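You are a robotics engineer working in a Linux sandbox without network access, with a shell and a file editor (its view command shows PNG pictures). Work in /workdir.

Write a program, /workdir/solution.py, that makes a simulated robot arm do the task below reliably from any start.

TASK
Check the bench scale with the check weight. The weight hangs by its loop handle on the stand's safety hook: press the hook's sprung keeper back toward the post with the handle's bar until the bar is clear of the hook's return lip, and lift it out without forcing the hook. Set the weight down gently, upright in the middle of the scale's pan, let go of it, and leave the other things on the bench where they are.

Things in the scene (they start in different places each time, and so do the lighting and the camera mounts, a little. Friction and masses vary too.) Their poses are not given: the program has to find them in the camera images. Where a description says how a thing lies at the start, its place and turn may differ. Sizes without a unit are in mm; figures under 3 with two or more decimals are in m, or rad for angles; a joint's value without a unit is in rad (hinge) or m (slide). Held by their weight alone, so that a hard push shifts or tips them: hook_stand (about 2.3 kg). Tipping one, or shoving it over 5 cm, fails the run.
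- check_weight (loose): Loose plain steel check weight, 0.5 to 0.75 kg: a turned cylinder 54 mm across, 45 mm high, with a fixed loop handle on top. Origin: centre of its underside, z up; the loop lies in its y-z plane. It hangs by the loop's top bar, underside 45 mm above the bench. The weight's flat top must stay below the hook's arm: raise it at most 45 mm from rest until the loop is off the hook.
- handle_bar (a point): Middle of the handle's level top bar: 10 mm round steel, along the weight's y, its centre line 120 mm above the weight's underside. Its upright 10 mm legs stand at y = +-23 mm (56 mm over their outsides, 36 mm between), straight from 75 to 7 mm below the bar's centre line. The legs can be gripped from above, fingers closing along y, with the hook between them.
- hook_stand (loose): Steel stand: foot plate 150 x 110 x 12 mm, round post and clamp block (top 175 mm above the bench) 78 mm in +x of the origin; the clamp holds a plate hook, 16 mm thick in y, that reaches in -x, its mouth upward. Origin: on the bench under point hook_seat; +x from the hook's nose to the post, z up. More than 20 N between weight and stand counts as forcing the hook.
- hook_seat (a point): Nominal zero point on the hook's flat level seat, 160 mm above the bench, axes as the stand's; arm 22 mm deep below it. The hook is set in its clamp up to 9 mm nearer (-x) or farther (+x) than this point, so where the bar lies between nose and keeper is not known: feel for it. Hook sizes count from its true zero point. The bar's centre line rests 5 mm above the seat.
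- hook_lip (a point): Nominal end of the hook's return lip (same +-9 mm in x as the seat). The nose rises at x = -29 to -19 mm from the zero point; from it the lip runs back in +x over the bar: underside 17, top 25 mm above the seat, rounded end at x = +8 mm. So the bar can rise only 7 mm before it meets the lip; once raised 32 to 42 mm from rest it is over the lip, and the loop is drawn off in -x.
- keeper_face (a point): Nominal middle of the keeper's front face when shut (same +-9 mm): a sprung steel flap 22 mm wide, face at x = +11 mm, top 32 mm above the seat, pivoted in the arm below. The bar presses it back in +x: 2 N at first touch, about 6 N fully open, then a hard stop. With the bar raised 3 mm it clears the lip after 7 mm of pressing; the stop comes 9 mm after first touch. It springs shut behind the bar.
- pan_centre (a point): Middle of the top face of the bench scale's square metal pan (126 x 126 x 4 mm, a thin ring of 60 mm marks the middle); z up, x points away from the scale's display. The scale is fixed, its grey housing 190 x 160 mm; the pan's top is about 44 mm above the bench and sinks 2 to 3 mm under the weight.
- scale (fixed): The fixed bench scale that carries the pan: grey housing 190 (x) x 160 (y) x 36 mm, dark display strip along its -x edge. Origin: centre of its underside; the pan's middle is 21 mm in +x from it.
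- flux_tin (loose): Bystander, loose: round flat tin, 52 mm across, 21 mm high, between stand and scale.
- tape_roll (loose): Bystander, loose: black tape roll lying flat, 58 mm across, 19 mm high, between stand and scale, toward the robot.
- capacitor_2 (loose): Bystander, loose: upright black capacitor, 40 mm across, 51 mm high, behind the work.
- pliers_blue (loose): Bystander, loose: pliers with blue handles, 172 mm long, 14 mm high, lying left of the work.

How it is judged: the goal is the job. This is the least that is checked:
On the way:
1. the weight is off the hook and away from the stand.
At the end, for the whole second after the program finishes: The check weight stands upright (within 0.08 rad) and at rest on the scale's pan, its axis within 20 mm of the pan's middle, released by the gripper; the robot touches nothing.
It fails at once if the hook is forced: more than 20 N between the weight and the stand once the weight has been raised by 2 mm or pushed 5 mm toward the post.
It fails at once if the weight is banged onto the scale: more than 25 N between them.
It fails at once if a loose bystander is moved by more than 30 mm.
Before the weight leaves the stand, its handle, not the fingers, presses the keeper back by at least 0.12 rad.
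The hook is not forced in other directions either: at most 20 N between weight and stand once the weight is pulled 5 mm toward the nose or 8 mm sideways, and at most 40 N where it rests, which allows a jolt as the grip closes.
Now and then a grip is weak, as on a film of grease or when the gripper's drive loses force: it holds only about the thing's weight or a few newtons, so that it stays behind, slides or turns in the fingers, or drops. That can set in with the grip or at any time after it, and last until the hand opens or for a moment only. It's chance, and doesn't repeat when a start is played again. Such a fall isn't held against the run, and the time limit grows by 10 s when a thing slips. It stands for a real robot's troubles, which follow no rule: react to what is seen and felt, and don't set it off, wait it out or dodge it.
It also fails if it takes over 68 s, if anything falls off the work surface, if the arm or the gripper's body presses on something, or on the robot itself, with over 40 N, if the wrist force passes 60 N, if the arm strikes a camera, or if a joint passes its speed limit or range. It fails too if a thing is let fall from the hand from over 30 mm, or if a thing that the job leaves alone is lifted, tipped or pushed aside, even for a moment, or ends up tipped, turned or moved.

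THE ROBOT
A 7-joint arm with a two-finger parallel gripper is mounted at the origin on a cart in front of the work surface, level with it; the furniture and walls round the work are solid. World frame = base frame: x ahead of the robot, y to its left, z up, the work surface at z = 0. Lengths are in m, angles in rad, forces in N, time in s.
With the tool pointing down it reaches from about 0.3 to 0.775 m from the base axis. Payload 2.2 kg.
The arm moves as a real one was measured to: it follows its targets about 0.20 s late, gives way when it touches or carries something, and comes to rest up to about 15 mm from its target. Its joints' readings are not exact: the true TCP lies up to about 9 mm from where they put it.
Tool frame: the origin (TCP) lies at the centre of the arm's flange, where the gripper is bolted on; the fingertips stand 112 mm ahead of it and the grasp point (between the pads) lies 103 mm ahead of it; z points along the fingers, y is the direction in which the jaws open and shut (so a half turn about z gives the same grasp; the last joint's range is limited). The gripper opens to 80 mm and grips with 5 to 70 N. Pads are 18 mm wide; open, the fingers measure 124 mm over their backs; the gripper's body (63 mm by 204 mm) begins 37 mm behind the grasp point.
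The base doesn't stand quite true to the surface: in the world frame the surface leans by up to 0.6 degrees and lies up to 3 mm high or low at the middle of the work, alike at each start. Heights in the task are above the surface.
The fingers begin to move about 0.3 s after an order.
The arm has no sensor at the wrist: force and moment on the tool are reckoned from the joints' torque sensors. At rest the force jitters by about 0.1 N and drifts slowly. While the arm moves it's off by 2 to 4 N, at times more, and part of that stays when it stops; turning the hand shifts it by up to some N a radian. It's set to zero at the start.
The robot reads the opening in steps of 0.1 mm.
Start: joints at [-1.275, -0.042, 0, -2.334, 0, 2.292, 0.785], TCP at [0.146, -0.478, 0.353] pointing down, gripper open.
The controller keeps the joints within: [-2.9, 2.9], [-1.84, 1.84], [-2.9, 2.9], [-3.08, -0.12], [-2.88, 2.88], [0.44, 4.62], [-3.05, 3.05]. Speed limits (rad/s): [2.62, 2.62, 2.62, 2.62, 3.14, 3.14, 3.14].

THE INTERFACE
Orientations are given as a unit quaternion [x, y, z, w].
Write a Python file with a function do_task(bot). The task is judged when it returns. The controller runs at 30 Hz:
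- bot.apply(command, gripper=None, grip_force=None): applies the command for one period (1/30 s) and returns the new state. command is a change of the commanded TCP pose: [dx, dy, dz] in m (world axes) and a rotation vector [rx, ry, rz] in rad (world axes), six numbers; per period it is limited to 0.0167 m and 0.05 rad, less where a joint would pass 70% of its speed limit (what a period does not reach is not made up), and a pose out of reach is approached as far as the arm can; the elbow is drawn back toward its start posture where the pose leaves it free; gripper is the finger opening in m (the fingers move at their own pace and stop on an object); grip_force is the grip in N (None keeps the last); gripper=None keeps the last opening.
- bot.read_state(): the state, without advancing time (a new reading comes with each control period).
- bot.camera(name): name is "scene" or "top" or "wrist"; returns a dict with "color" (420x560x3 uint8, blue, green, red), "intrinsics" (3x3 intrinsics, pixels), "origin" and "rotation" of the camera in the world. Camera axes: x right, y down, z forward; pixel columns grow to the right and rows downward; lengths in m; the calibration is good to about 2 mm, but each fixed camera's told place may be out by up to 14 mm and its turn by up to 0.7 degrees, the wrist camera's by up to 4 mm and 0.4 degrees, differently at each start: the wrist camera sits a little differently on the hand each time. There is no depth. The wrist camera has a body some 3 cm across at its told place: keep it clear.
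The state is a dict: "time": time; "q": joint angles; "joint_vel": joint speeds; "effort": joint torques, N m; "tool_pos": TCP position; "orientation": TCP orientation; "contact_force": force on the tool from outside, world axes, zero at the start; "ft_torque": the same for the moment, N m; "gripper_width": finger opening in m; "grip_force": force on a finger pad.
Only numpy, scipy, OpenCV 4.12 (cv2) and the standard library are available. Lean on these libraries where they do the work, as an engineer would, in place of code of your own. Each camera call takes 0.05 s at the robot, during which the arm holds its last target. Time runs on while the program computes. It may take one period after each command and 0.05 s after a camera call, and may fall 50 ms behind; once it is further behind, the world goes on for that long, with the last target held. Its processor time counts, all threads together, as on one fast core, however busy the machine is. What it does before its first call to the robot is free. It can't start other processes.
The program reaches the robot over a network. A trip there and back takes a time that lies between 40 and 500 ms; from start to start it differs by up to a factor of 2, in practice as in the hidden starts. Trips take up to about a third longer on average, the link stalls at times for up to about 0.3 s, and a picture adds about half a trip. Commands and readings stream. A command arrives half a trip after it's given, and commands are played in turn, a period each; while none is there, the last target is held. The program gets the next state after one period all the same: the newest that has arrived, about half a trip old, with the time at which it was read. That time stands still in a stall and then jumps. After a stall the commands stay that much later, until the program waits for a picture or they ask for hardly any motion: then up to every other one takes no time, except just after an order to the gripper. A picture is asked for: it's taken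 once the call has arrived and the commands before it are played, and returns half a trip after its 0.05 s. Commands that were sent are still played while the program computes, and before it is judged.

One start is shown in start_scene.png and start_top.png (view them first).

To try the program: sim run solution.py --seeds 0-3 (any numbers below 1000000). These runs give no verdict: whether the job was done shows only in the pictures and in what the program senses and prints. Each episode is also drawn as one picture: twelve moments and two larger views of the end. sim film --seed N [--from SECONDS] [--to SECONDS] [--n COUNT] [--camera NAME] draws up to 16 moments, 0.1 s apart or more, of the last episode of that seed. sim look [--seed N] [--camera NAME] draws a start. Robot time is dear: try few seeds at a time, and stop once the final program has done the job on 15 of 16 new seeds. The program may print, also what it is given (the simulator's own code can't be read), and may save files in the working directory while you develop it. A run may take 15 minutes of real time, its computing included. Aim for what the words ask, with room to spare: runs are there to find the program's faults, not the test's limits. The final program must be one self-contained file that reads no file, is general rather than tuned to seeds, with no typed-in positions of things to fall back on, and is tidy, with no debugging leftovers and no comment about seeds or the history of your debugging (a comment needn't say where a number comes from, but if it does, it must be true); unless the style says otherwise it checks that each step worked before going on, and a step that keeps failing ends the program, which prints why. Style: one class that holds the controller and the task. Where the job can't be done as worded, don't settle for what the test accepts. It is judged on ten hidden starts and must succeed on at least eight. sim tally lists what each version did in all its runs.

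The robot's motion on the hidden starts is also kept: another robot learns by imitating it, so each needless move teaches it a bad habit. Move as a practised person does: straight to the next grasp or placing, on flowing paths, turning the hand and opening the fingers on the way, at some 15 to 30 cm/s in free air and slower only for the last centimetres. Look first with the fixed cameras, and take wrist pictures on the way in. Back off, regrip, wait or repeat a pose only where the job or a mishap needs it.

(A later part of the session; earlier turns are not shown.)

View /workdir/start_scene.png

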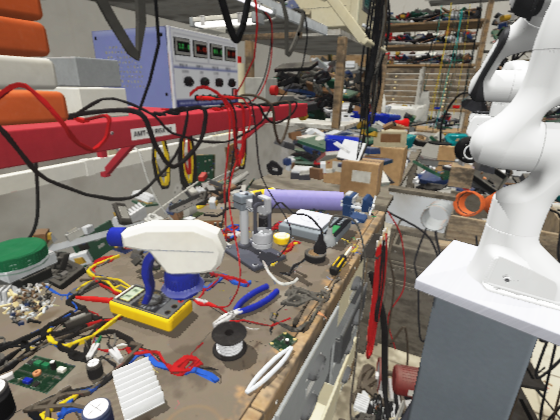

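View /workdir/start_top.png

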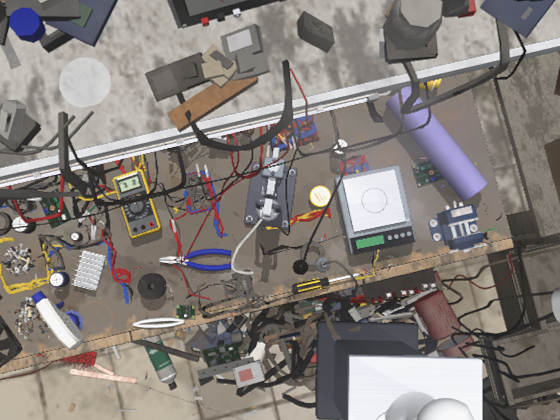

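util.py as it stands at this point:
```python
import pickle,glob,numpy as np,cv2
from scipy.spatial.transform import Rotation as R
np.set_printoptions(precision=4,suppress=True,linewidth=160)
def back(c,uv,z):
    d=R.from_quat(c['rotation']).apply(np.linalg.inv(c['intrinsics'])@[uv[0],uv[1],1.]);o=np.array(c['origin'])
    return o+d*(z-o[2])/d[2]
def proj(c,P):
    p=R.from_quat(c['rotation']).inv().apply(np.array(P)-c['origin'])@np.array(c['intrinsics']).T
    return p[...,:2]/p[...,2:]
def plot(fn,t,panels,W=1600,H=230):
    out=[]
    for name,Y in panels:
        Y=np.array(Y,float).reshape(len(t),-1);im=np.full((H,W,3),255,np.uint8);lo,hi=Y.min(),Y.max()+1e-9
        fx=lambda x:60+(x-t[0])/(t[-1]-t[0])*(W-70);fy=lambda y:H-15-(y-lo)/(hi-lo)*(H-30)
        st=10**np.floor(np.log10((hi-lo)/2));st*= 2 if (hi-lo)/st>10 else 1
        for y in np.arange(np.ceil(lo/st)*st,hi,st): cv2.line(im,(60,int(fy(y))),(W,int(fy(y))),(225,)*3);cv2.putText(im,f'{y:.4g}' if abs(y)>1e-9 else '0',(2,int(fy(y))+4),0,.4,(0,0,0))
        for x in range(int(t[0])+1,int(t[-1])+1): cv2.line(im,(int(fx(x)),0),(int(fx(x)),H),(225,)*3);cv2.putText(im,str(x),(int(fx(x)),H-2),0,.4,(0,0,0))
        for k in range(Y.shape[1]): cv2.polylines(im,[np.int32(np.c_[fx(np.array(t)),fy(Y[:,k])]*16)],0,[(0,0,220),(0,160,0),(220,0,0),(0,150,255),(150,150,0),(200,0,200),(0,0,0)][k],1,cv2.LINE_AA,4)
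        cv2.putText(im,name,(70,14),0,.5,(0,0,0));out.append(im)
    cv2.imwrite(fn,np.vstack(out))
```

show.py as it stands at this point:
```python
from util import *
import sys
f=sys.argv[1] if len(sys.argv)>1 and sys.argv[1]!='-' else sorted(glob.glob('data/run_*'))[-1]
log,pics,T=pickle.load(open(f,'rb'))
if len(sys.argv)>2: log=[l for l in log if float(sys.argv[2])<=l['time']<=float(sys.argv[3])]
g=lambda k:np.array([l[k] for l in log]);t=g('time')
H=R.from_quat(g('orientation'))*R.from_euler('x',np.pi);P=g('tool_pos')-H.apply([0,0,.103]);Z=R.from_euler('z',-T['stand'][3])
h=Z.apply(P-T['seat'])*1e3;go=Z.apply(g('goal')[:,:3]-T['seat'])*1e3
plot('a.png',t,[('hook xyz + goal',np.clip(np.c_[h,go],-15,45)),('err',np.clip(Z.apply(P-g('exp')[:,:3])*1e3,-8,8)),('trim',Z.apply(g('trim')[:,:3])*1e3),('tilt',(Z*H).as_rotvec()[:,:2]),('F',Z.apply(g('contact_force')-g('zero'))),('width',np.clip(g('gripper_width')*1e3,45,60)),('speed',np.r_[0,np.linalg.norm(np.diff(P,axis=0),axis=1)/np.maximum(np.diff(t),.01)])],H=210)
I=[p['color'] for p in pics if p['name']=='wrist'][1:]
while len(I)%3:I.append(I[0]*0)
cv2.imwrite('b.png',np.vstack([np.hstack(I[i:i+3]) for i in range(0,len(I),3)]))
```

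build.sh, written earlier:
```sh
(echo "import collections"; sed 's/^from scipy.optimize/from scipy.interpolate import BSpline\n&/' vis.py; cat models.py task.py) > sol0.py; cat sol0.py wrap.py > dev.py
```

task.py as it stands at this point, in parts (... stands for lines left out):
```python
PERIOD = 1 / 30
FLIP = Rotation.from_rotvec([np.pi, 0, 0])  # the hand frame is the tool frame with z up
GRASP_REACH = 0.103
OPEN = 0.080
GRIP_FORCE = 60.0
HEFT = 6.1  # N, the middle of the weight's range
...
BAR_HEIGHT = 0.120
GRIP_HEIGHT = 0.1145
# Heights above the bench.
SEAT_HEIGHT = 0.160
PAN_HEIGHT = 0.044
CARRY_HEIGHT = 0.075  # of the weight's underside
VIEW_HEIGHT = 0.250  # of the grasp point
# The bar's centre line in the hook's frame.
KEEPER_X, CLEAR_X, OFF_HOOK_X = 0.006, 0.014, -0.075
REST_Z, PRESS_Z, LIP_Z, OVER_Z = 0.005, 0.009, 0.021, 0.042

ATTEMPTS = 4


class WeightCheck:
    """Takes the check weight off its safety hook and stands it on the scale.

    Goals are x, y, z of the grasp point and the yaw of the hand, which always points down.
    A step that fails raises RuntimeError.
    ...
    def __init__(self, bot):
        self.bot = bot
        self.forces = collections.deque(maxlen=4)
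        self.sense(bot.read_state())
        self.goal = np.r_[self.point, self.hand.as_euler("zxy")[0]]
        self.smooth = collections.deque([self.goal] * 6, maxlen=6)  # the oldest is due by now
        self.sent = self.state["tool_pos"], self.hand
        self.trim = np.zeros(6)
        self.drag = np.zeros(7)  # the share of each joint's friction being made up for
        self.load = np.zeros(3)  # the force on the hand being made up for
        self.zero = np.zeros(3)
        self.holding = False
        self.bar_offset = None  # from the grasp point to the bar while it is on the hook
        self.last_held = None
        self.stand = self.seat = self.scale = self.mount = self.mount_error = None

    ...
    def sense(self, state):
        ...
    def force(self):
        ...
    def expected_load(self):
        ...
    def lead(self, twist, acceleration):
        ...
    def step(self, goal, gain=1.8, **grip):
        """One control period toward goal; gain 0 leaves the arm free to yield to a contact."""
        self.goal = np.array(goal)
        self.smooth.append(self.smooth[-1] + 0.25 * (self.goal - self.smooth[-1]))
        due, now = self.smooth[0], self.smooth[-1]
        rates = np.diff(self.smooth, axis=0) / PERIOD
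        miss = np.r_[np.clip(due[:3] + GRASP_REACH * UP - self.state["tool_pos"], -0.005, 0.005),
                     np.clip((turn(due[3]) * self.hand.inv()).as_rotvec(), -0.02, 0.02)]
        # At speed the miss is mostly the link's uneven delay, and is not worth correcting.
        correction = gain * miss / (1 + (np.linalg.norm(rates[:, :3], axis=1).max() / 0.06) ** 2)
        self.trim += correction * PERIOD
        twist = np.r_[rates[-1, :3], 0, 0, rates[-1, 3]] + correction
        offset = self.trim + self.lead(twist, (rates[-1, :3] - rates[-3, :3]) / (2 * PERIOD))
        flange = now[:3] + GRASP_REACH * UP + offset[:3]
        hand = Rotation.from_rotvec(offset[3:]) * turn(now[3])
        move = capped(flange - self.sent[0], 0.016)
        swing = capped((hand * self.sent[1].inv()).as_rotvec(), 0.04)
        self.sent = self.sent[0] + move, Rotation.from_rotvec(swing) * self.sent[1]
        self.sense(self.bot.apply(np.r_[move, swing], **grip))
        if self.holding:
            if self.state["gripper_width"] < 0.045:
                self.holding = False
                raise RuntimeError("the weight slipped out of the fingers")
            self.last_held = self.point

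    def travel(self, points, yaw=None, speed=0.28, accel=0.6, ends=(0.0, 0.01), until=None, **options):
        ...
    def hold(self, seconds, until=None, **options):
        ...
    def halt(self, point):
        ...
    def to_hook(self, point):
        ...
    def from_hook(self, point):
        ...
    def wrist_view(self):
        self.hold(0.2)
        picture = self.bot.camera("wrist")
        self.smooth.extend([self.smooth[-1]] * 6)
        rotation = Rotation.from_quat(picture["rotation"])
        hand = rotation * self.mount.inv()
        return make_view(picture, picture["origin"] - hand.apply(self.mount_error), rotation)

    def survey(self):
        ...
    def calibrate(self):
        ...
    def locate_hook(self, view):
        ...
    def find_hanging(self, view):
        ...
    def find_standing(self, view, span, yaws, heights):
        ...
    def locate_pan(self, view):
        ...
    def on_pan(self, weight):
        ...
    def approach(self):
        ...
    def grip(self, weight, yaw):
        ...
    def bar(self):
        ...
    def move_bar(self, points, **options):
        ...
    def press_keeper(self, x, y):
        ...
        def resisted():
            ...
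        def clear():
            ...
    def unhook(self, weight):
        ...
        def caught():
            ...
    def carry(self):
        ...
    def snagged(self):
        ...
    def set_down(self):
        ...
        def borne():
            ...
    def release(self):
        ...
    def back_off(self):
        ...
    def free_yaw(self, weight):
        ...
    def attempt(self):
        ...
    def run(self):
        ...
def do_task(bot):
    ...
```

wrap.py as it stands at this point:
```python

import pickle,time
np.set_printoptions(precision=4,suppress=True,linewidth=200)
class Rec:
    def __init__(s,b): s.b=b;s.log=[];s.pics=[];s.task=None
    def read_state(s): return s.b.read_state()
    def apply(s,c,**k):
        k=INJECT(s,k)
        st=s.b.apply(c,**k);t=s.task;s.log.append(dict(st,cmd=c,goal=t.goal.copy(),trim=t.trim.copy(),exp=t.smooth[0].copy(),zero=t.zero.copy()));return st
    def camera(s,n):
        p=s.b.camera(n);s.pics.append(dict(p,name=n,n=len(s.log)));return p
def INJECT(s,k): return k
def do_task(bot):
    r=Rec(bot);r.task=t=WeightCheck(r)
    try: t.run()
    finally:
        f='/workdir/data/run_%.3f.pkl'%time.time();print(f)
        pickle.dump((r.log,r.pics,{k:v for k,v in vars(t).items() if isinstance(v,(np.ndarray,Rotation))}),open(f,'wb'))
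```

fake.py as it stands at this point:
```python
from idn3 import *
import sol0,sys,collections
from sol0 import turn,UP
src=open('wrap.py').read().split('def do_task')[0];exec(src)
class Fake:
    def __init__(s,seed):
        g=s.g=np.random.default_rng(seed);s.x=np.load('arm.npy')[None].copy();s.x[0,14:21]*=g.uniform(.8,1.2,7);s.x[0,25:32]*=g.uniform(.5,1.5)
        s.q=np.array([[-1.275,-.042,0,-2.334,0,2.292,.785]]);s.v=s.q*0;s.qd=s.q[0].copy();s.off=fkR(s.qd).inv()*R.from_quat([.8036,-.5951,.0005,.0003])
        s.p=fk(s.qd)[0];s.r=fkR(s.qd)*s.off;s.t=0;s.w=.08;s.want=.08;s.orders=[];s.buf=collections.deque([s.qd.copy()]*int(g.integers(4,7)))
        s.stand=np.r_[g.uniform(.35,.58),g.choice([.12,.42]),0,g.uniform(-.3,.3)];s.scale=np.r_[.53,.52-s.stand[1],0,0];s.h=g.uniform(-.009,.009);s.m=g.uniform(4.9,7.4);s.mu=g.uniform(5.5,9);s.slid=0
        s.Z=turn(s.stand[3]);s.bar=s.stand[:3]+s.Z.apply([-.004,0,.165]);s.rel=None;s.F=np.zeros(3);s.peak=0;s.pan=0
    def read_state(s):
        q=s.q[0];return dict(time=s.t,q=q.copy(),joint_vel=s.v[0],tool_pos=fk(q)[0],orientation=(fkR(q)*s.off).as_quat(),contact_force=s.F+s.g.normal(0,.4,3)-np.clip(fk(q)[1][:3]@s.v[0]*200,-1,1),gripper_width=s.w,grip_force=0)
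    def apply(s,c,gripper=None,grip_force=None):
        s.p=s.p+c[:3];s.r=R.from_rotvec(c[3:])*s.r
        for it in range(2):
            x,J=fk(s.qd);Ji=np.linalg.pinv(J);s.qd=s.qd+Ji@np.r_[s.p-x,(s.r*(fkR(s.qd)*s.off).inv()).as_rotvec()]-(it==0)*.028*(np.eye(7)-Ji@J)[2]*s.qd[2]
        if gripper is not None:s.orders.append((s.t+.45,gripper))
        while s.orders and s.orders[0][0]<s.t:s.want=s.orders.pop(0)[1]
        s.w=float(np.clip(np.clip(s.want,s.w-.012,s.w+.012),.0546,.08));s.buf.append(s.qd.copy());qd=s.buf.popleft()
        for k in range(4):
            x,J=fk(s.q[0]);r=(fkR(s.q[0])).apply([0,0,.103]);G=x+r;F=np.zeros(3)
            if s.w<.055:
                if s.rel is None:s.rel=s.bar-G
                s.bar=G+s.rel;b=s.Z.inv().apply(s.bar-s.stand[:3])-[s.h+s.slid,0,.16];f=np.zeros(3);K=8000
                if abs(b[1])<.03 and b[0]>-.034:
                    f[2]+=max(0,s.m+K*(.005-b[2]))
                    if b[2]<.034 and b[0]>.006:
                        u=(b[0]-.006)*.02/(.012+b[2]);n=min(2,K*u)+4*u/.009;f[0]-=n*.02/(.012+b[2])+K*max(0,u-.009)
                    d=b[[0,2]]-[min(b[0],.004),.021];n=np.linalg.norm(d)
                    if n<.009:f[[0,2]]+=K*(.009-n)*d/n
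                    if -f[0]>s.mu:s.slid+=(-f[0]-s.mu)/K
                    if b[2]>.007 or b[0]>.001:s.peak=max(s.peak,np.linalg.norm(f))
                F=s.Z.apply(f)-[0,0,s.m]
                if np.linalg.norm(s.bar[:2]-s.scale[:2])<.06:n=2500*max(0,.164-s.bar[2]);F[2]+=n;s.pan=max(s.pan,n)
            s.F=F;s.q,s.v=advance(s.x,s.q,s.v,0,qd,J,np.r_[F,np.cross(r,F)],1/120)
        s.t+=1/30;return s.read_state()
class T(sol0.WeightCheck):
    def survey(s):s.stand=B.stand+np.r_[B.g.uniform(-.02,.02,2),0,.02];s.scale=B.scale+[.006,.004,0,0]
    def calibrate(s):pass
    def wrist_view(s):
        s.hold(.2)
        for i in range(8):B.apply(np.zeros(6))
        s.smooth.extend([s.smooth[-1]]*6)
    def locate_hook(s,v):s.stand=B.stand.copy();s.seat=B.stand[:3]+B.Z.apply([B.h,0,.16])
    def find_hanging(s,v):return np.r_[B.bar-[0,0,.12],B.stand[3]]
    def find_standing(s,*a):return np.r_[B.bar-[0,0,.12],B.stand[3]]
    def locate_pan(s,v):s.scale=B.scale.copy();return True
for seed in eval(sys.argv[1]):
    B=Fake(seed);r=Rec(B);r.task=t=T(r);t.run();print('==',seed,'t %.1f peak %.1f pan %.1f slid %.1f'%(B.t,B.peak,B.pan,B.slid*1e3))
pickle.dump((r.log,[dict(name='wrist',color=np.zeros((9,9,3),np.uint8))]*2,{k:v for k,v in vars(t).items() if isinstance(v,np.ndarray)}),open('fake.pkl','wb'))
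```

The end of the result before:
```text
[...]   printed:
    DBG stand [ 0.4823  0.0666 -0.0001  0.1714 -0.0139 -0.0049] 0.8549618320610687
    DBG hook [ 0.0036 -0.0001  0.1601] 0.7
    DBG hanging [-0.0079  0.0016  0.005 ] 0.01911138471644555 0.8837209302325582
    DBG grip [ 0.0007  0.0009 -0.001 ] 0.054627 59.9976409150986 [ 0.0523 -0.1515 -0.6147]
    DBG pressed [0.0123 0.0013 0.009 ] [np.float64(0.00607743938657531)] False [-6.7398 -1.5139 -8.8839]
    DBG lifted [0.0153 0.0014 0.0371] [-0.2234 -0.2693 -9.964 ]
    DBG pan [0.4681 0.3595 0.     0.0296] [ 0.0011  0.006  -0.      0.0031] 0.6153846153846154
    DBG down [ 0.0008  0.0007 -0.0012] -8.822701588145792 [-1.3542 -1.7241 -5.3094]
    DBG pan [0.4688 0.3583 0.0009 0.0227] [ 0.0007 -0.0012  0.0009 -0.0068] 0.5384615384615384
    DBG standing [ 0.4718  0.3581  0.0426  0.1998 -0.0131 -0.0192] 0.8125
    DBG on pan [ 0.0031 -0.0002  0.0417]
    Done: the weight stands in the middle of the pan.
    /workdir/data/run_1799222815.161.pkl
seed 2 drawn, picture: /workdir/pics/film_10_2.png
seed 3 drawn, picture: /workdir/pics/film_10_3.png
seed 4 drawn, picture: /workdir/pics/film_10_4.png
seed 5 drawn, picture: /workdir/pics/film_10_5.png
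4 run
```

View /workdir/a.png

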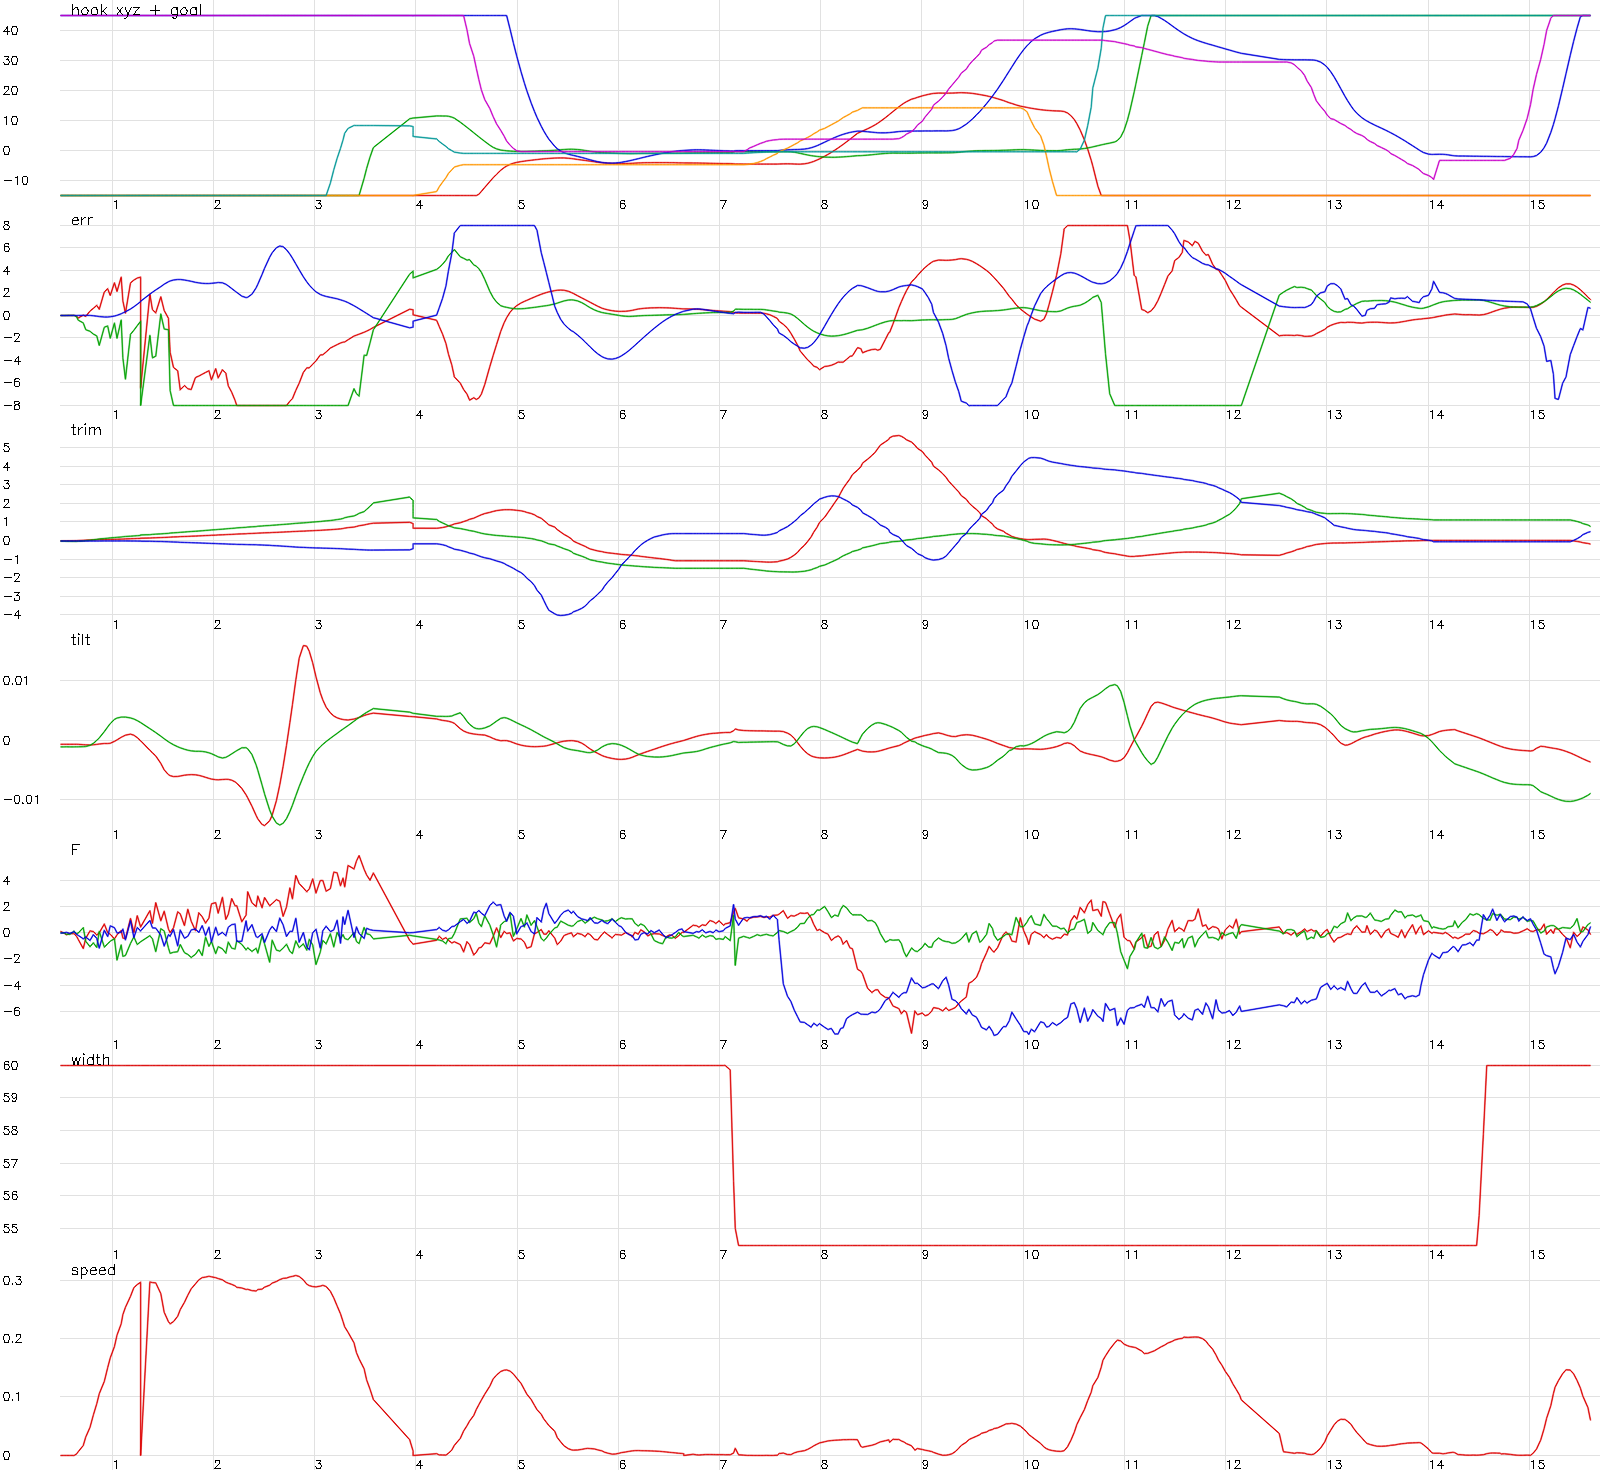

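```bash
cd /workdir; cat > dl.py <<'E'
from util import *
for f in sorted(glob.glob('data/run_*'))[1:]:
    log,pics,T=pickle.load(open(f,'rb'));g=lambda k:np.array([l[k] for l in log]);P=g('tool_pos')-[0,0,.103];S=g('exp')[5:,:3];t=g('time')
    o=[]
    for i in range(20,len(S)-10,10):
        if np.linalg.norm(S[i-6]-S[i-7])>.0012:
            ds=np.arange(0,16,.25);e=[np.linalg.norm(P[i]-[np.interp(i-d,np.arange(len(S)),a) for a in S.T]) for d in ds];o.append('%.1f:%.1f'%(t[i],ds[np.argmin(e)]))
    print(f,' '.join(o));n=pics[2]['n'];print(t[:6],np.diff(t[n-2:n+12]))
E
python3 dl.py
```

```text
data/run_1799222814.011.pkl 1.2:4.2 1.5:4.0 1.9:4.2 2.2:4.5 2.5:5.0 2.9:5.0 3.2:4.8 3.5:4.8 4.5:5.8 4.7:6.5 5.1:7.0 8.4:10.2 9.1:8.5 9.4:9.8 9.8:8.8 10.1:9.0 10.4:9.0 10.8:8.8 12.1:4.5
[0.5333 0.5583 0.6    0.6333 0.6583 0.7   ] [0.0333 0.2834 0.025  0.0416 0.0417 0.0333 0.025  0.0334 0.0333 0.0333 0.0334 0.0416 0.025 ]
data/run_1799222814.180.pkl 1.2:5.2 1.5:5.5 1.9:5.2 2.2:5.5 2.5:6.2 2.8:6.8 3.2:6.0 3.5:6.5 3.8:6.8 4.2:5.8 5.1:7.0 5.5:5.5 5.8:5.8 8.5:9.0 9.5:8.0 9.8:8.0 10.2:7.0 10.5:7.0 10.8:7.0 11.1:9.5 11.8:0.0 12.4:6.5
[0.5333 0.5667 0.6    0.6333 0.6667 0.7   ] [0.025  0.3334 0.0333 0.025  0.0333 0.025  0.0417 0.0333 0.0334 0.0333 0.025  0.0333 0.0334]
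data/run_1799222815.161.pkl 1.2:5.0 1.5:4.5 1.9:5.2 2.2:5.5 2.5:6.2 2.9:8.5 3.2:8.0 4.2:7.0 4.6:6.0 4.9:5.8 8.2:7.0 8.6:7.8 9.2:9.5 9.6:9.2 9.9:9.0 10.2:9.8 10.6:9.5 10.9:9.8 11.2:9.5 12.2:7.8
[0.525  0.5583 0.5917 0.625  0.6667 0.6917] [0.0167 0.4166 0.0417 0.0333 0.0334 0.0333 0.0333 0.025  0.025  0.0334 0.05   0.0083 0.0333]
data/run_1799222815.530.pkl 1.1:5.5 1.5:4.8 1.8:6.0 2.1:6.2 2.5:6.5 2.8:6.8 3.1:6.5 3.5:6.0 4.5:10.8 4.8:10.5 5.1:9.2 9.5:11.8 9.8:10.8 10.5:10.5 10.8:10.8 11.1:10.2 11.5:10.0 11.8:10.0 12.1:9.5 13.1:6.2
[0.4833 0.5167 0.5417 0.575  0.6167 0.6417] [0.0333 0.3583 0.0334 0.     0.     0.     0.     0.     0.     0.2333 0.025  0.0333 0.0334]
```

```bash
cd /workdir; python3 - <<'E'
s=open('task.py').read()
s=s.replace("collections.deque([self.goal] * 6, maxlen=6)  # the oldest is due by now","collections.deque([self.goal] * (DELAYS[1] + 1), maxlen=DELAYS[1] + 1)")
s=s.replace("ATTEMPTS = 4\n","DELAYS = (4, 12)  # periods between a command and the reading that shows it: least and most\nATTEMPTS = 4\n")
s=s.replace("""        due, now = self.smooth[0], self.smooth[-1]
""","""        now = self.smooth[-1]
        # The link's delay varies, so the hand is compared with the nearest place that may be due.
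        due = min(list(self.smooth)[:-DELAYS[0]], key=lambda place: np.linalg.norm(place[:3] - self.point))
""")
s=s.replace("""        # At speed the miss is mostly the link's uneven delay, and is not worth correcting.
        correction = gain * miss / (1 + (np.linalg.norm(rates[:, :3], axis=1).max() / 0.06) ** 2)
""","""        correction = gain * self.fresh * miss / (1 + (np.linalg.norm(rates[:, :3], axis=1).max() / 0.1) ** 2)
""")
s=s.replace("""        self.sense(self.bot.apply(np.r_[move, swing], **grip))
""","""        before = self.state["time"]
        self.sense(self.bot.apply(np.r_[move, swing], **grip))
        self.fresh = self.state["time"] > before
""")
s=s.replace("        self.trim = np.zeros(6)\n","        self.fresh = True\n        self.trim = np.zeros(6)\n")
s=s.replace("self.smooth.extend([self.smooth[-1]] * 6)","self.smooth.extend([self.smooth[-1]] * self.smooth.maxlen)")
s=s.replace("gain=1.8","gain=1.5").replace("0.021, 0.042","0.021, 0.041")
open('task.py','w').write(s)
s=open('wrap.py').read()
s=s.replace("t.smooth[0].copy()","t.smooth[-7].copy()")
s=s.replace("def INJECT(s,k): return k","""WHEN=None
def INJECT(s,k):
    t=s.task
    if WHEN and not hasattr(s,'n0') and t.holding and WHEN(t): s.n0=len(s.log);print('INJECT',t.state['time'],t.to_hook(t.point))
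    if hasattr(s,'n0'):
        d=len(s.log)-s.n0
        if d==0: return dict(gripper=.062)
        if d==8: return dict(gripper=0.)
    return k""")
open('wrap.py','w').write(s)
E
sed -i 's/g.integers(4,7)/g.integers(4,11)/; s/\[s.smooth\[-1\]\]\*6/[s.smooth[-1]]*13/' fake.py; sh build.sh; python3 fake.py 'range(8)' | grep -E '==|grip|Stop|At'
inj(){ sed "s/^WHEN=None/WHEN=lambda t:$2/" dev.py > inj$1.py; sim run inj$1.py --seeds $1; }
inj 6 't.bar_offset is not None and t.bar()[0]>.004 and t.bar()[2]>.007' ; inj 7 'np.linalg.norm(t.point[:2]-t.seat[:2])>.07'; inj 8 't.bar_offset is not None and t.bar()[2]>.022'
```

```text
DBG grip [-0.0003 -0.0003  0.0011] 0.0546 0 [0.6054 0.0813 1.5598]
== 0 t 15.1 peak 8.7 pan 6.3 slid 1.3
DBG grip [ 0.0001  0.0006 -0.0007] 0.0546 0 [-0.1921 -0.9971 -0.5804]
== 1 t 16.0 peak 4.7 pan 6.6 slid 0.0
DBG grip [ 0.0005 -0.0004  0.0003] 0.0546 0 [ 0.0727 -0.0907  0.2722]
== 2 t 14.0 peak 7.0 pan 6.0 slid 0.0
DBG grip [0.0001 0.0004 0.0003] 0.0546 0 [ 0.0569  0.4131 -0.6276]
== 3 t 15.8 peak 5.1 pan 6.6 slid 0.0
DBG grip [ 0.     -0.      0.0007] 0.0546 0 [ 0.739   0.1396 -0.089 ]
== 4 t 15.4 peak 5.4 pan 6.5 slid 0.0
DBG grip [-0.0003 -0.      0.0006] 0.0546 0 [ 0.3711 -1.0115  0.3865]
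== 5 t 13.9 peak 5.2 pan 5.4 slid 0.0
DBG grip [ 0.0005 -0.0007  0.0001] 0.0546 0 [ 0.375  -0.8587 -0.2329]
== 6 t 16.3 peak 5.3 pan 6.7 slid 0.0
DBG grip [-0.0007 -0.0006  0.0003] 0.0546 0 [0.3319 0.5922 0.7485]
== 7 t 15.2 peak 5.1 pan 5.6 slid 0.0
seed 6: ran (22.37 s, 0.28 s of it while the program computed)
  peaks (forces smoothed over 0.04 s; joint_speed as a share of its limit): {'wrist_N': 7.65, 'joint_speed': 0.25}
  printed:
    DBG stand [ 0.5038  0.2813 -0.0009  0.0188 -0.0098 -0.0107] 0.8518518518518519
    DBG hook [-0.0047  0.0006  0.1599] 0.6
    DBG hanging [ 0.0004 -0.0023  0.0054] 0.04241129874171216 0.8372093023255814
    DBG grip [ 0.0006  0.0007 -0.001 ] 0.054627 60.00018190126866 [ 0.5663 -0.5319 -0.5161]
    INJECT 7.5083 [ 0.0049 -0.0033  0.0011]
    DBG pressed [ 0.0124 -0.0036  0.0103] [np.float64(0.007945774891936116)] False [-4.686  -0.9215 -4.8937]
    At 8.4 s the weight slipped out of the fingers; trying again.
    DBG stand [ 0.503   0.2807 -0.0004  0.0205 -0.0108 -0.0114] 0.9214285714285714
    DBG hook [-0.0041  0.0006  0.1601] 0.7
    DBG hanging [ 0.0077 -0.0042  0.0084] -0.006634645339490063 0.78
    DBG grip [-0.0003  0.0004 -0.0004] 0.054496 60.00098979100585 [-0.3747 -0.1262  1.2589]
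    DBG pressed [ 0.0123 -0.0043  0.0094] [np.float64(0.008957484372679184)] False [-4.425  -0.955  -5.4662]
    DBG lifted [ 0.0136 -0.0035  0.0363] [-0.0326  0.7998 -7.4738]
    DBG pan [ 0.5335  0.0815 -0.0004  0.025 ] [-0.0061  0.0022  0.0005 -0.0043] 0.7307692307692307
    DBG down [ 0.001  -0.0011  0.0036] -7.894187942402635 [ 0.834   0.5672 -4.2027]
    DBG pan [0.5334 0.0802 0.0012 0.019 ] [-0.0001 -0.0013  0.0016 -0.006 ] 0.5512820512820513
    DBG standing [ 0.5354  0.0803  0.0435  0.0367 -0.0127 -0.0079] 0.796875
    DBG on pan [0.002  0.0002 0.0423]
    Done: the weight stands in the middle of the pan.
    /workdir/data/run_1799222897.375.pkl
seed 6 drawn, picture: /workdir/pics/film_11_6.png
1 run
seed 7: ran (16.82 s, 0.55 s of it while the program computed)
  peaks (forces smoothed over 0.04 s; joint_speed as a share of its limit): {'wrist_N': 7.09, 'joint_speed': 0.26}
  printed:
    DBG stand [ 0.5252  0.3381  0.     -0.1687 -0.0128 -0.0114] 0.917910447761194
    DBG hook [-0.0013  0.0008  0.16  ] 0.55
    DBG hanging [-0.003  -0.0019  0.005 ] 0.006492378762753492 0.8837209302325582
    DBG grip [ 0.      0.0006 -0.0011] 0.054627 60.00037285499275 [0.8776 0.2767 0.7796]
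    DBG pressed [ 0.0121 -0.0022  0.0103] [np.float64(0.008309143512559531)] False [-4.3624 -0.2117 -6.9947]
    DBG lifted [ 0.0125 -0.0004  0.0371] [-0.5762 -0.1959 -8.8219]
    INJECT 10.3 [-0.0713 -0.0154  0.0349]
    At 11.2 s the weight slipped out of the fingers; trying again.
    DBG standing [ 0.5622  0.1907 -0.0007  1.0986  0.0126  0.0533] 0.5
    At 13.1 s the weight is not seen hanging or standing upright; trying again.
    DBG standing [ 0.5703  0.1888 -0.0018  1.2839  0.0055  0.0019] 0.421875
    At 14.3 s the weight is not seen hanging or standing upright; trying again.
    DBG standing [ 0.5735  0.1882 -0.0005  1.1765 -0.0101 -0.0089] 0.53125
    Stopped: the weight is not seen hanging or standing upright.
    /workdir/data/run_1799222925.655.pkl
seed 7 drawn, picture: /workdir/pics/film_12_7.png
1 run
seed 8: ran (23.71 s, 0.28 s of it while the program computed)
  peaks (forces smoothed over 0.04 s; joint_speed as a share of its limit): {'wrist_N': 7.49, 'joint_speed': 0.24}
  printed:
    DBG stand [ 0.5054  0.1518 -0.0002  0.1651 -0.0179 -0.0061] 0.8721804511278195
    DBG hook [-0.0007  0.0011  0.1601] 0.8
    DBG hanging [-0.0041 -0.0022  0.005 ] -0.041799869472721365 0.8604651162790697
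    DBG grip [ 0.0005  0.0008 -0.0006] 0.054627 59.999047396704555 [ 0.3188 -0.9028 -0.1517]
    DBG pressed [ 0.012  -0.0023  0.0096] [np.float64(0.006994802001060034)] False [-5.4569 -0.9268 -6.0387]
    INJECT 8.5083 [ 0.0163 -0.0015  0.0159]
    DBG lifted [ 0.0131 -0.0022  0.0363] [-1.0388  0.4761 -8.1863]
    At 9.4 s the weight slipped out of the fingers; trying again.
    DBG stand [ 0.5056  0.1521 -0.      0.1647 -0.0171 -0.0078] 0.8712121212121212
    DBG hook [-0.0006  0.0001  0.16  ] 0.85
    DBG hanging [ 0.0061 -0.0038  0.0061] -0.0031243647184222567 0.9047619047619048
    DBG grip [0.0004 0.0007 0.0004] 0.054496 60.001624189317226 [0.0277 1.0069 1.506 ]
    DBG pressed [ 0.012  -0.0038  0.0091] [np.float64(0.008419982170288193)] False [-5.5449 -0.6927 -6.9747]
    DBG lifted [ 0.0131 -0.0039  0.0366] [-1.6962 -0.3627 -7.3766]
    DBG pan [ 0.4983  0.3585 -0.      0.0262] [ 0.0019  0.0023  0.     -0.0026] 0.7051282051282052
    DBG down [ 0.     -0.0012  0.002 ] -6.877469758637185 [-1.5719 -0.7645 -3.2209]
    DBG pan [ 0.4987  0.3575 -0.0021  0.0211] [ 0.0004 -0.001  -0.0021 -0.005 ] 0.6666666666666666
    DBG standing [ 0.4987  0.3551  0.0434  0.1462 -0.0206 -0.0118] 0.75
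    DBG on pan [-0.     -0.0024  0.0455]
    Done: the weight stands in the middle of the pan.
    /workdir/data/run_1799222964.742.pkl
seed 8 drawn, picture: /workdir/pics/film_13_8.png
1 run
```

```bash
cd /workdir; python3 show.py data/run_1799222925.655.pkl
```

View /workdir/b.png

View /workdir/pics/film_12_7.png

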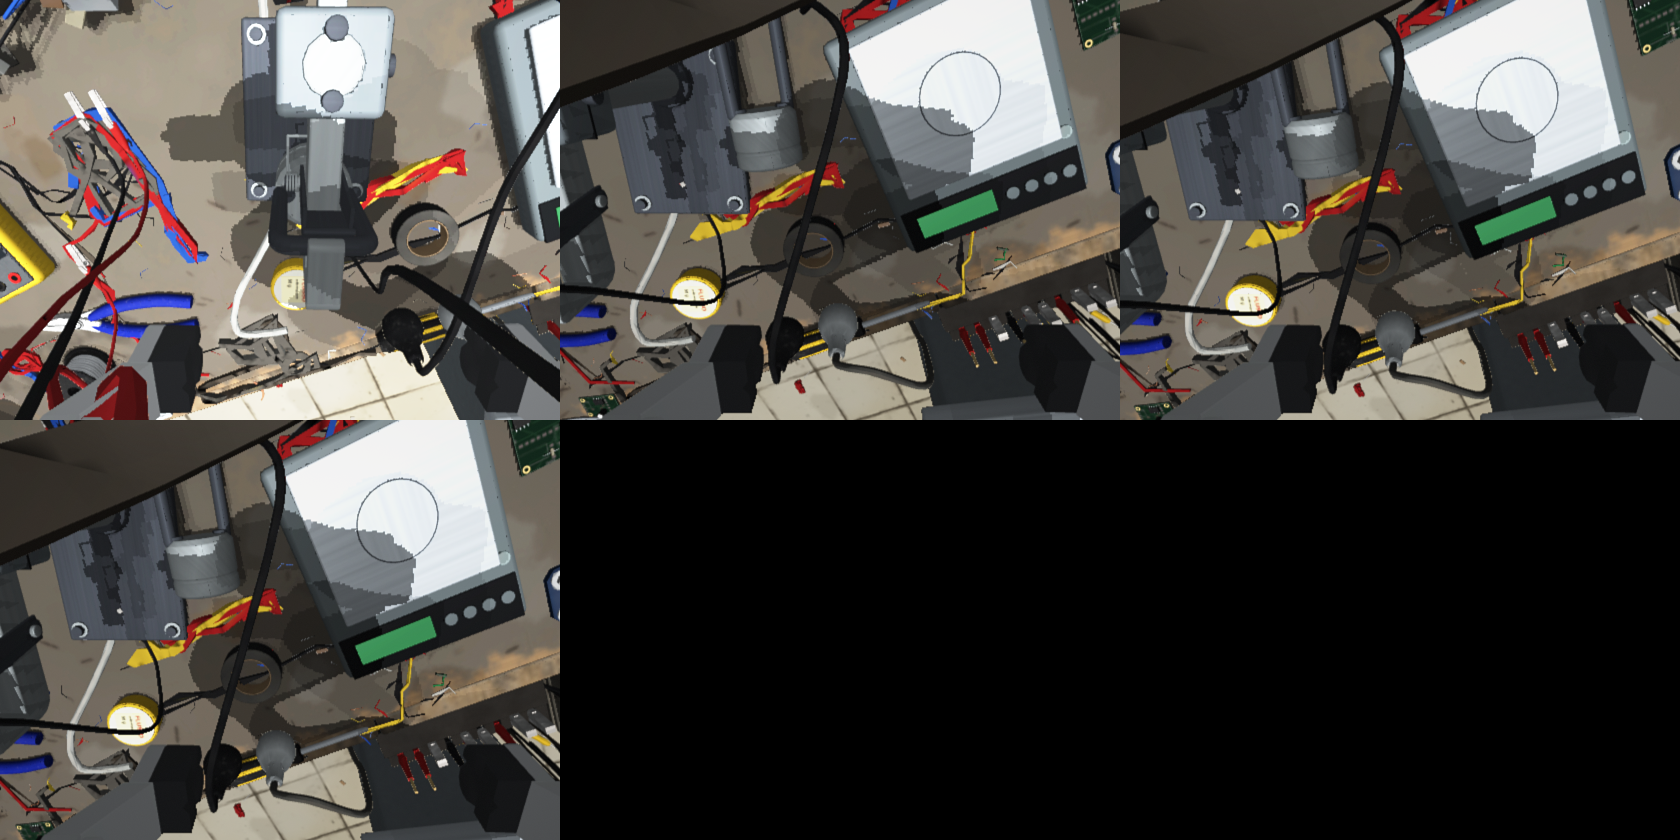

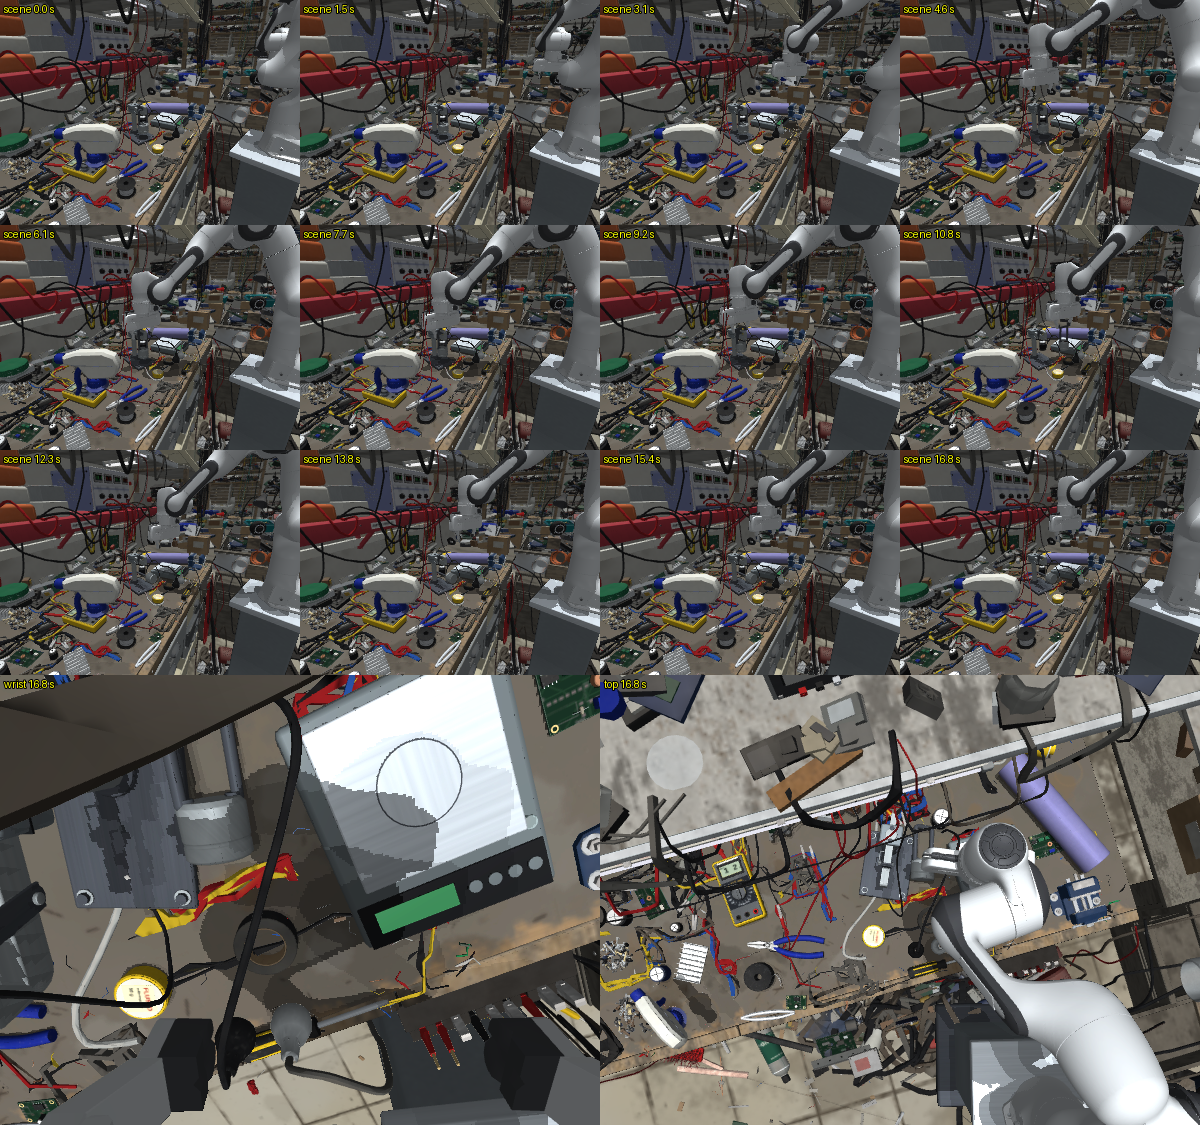

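```bash
cd /workdir; python3 -c "
from util import *
d=pickle.load(open(glob.glob('data/cap*0.35864*')[0],'rb'))
t=d['top']['color'].copy();s=d['scene']['color'].copy()
for z,c in((.25,(255,0,0)),(.35,(0,255,0)),(.45,(0,255,255))):
  P=np.array([back(d['top'],p,z) for p in[(170,153),(440,80)]]);print(P)
  for im,k in((t,'top'),(s,'scene')): cv2.polylines(im,[np.int32(proj(d[k],P))],0,c)
cv2.imwrite('a.png',cv2.resize(np.hstack([t,s]),None,fx=1.7,fy=1.7))"
```

View /workdir/a.png

```text
[[0.6043 0.5726 0.25  ]
 [0.7527 0.0289 0.25  ]]
[[0.5836 0.5543 0.35  ]
 [0.7195 0.0564 0.35  ]]
[[0.5629 0.536  0.45  ]
 [0.6863 0.0839 0.45  ]]
```

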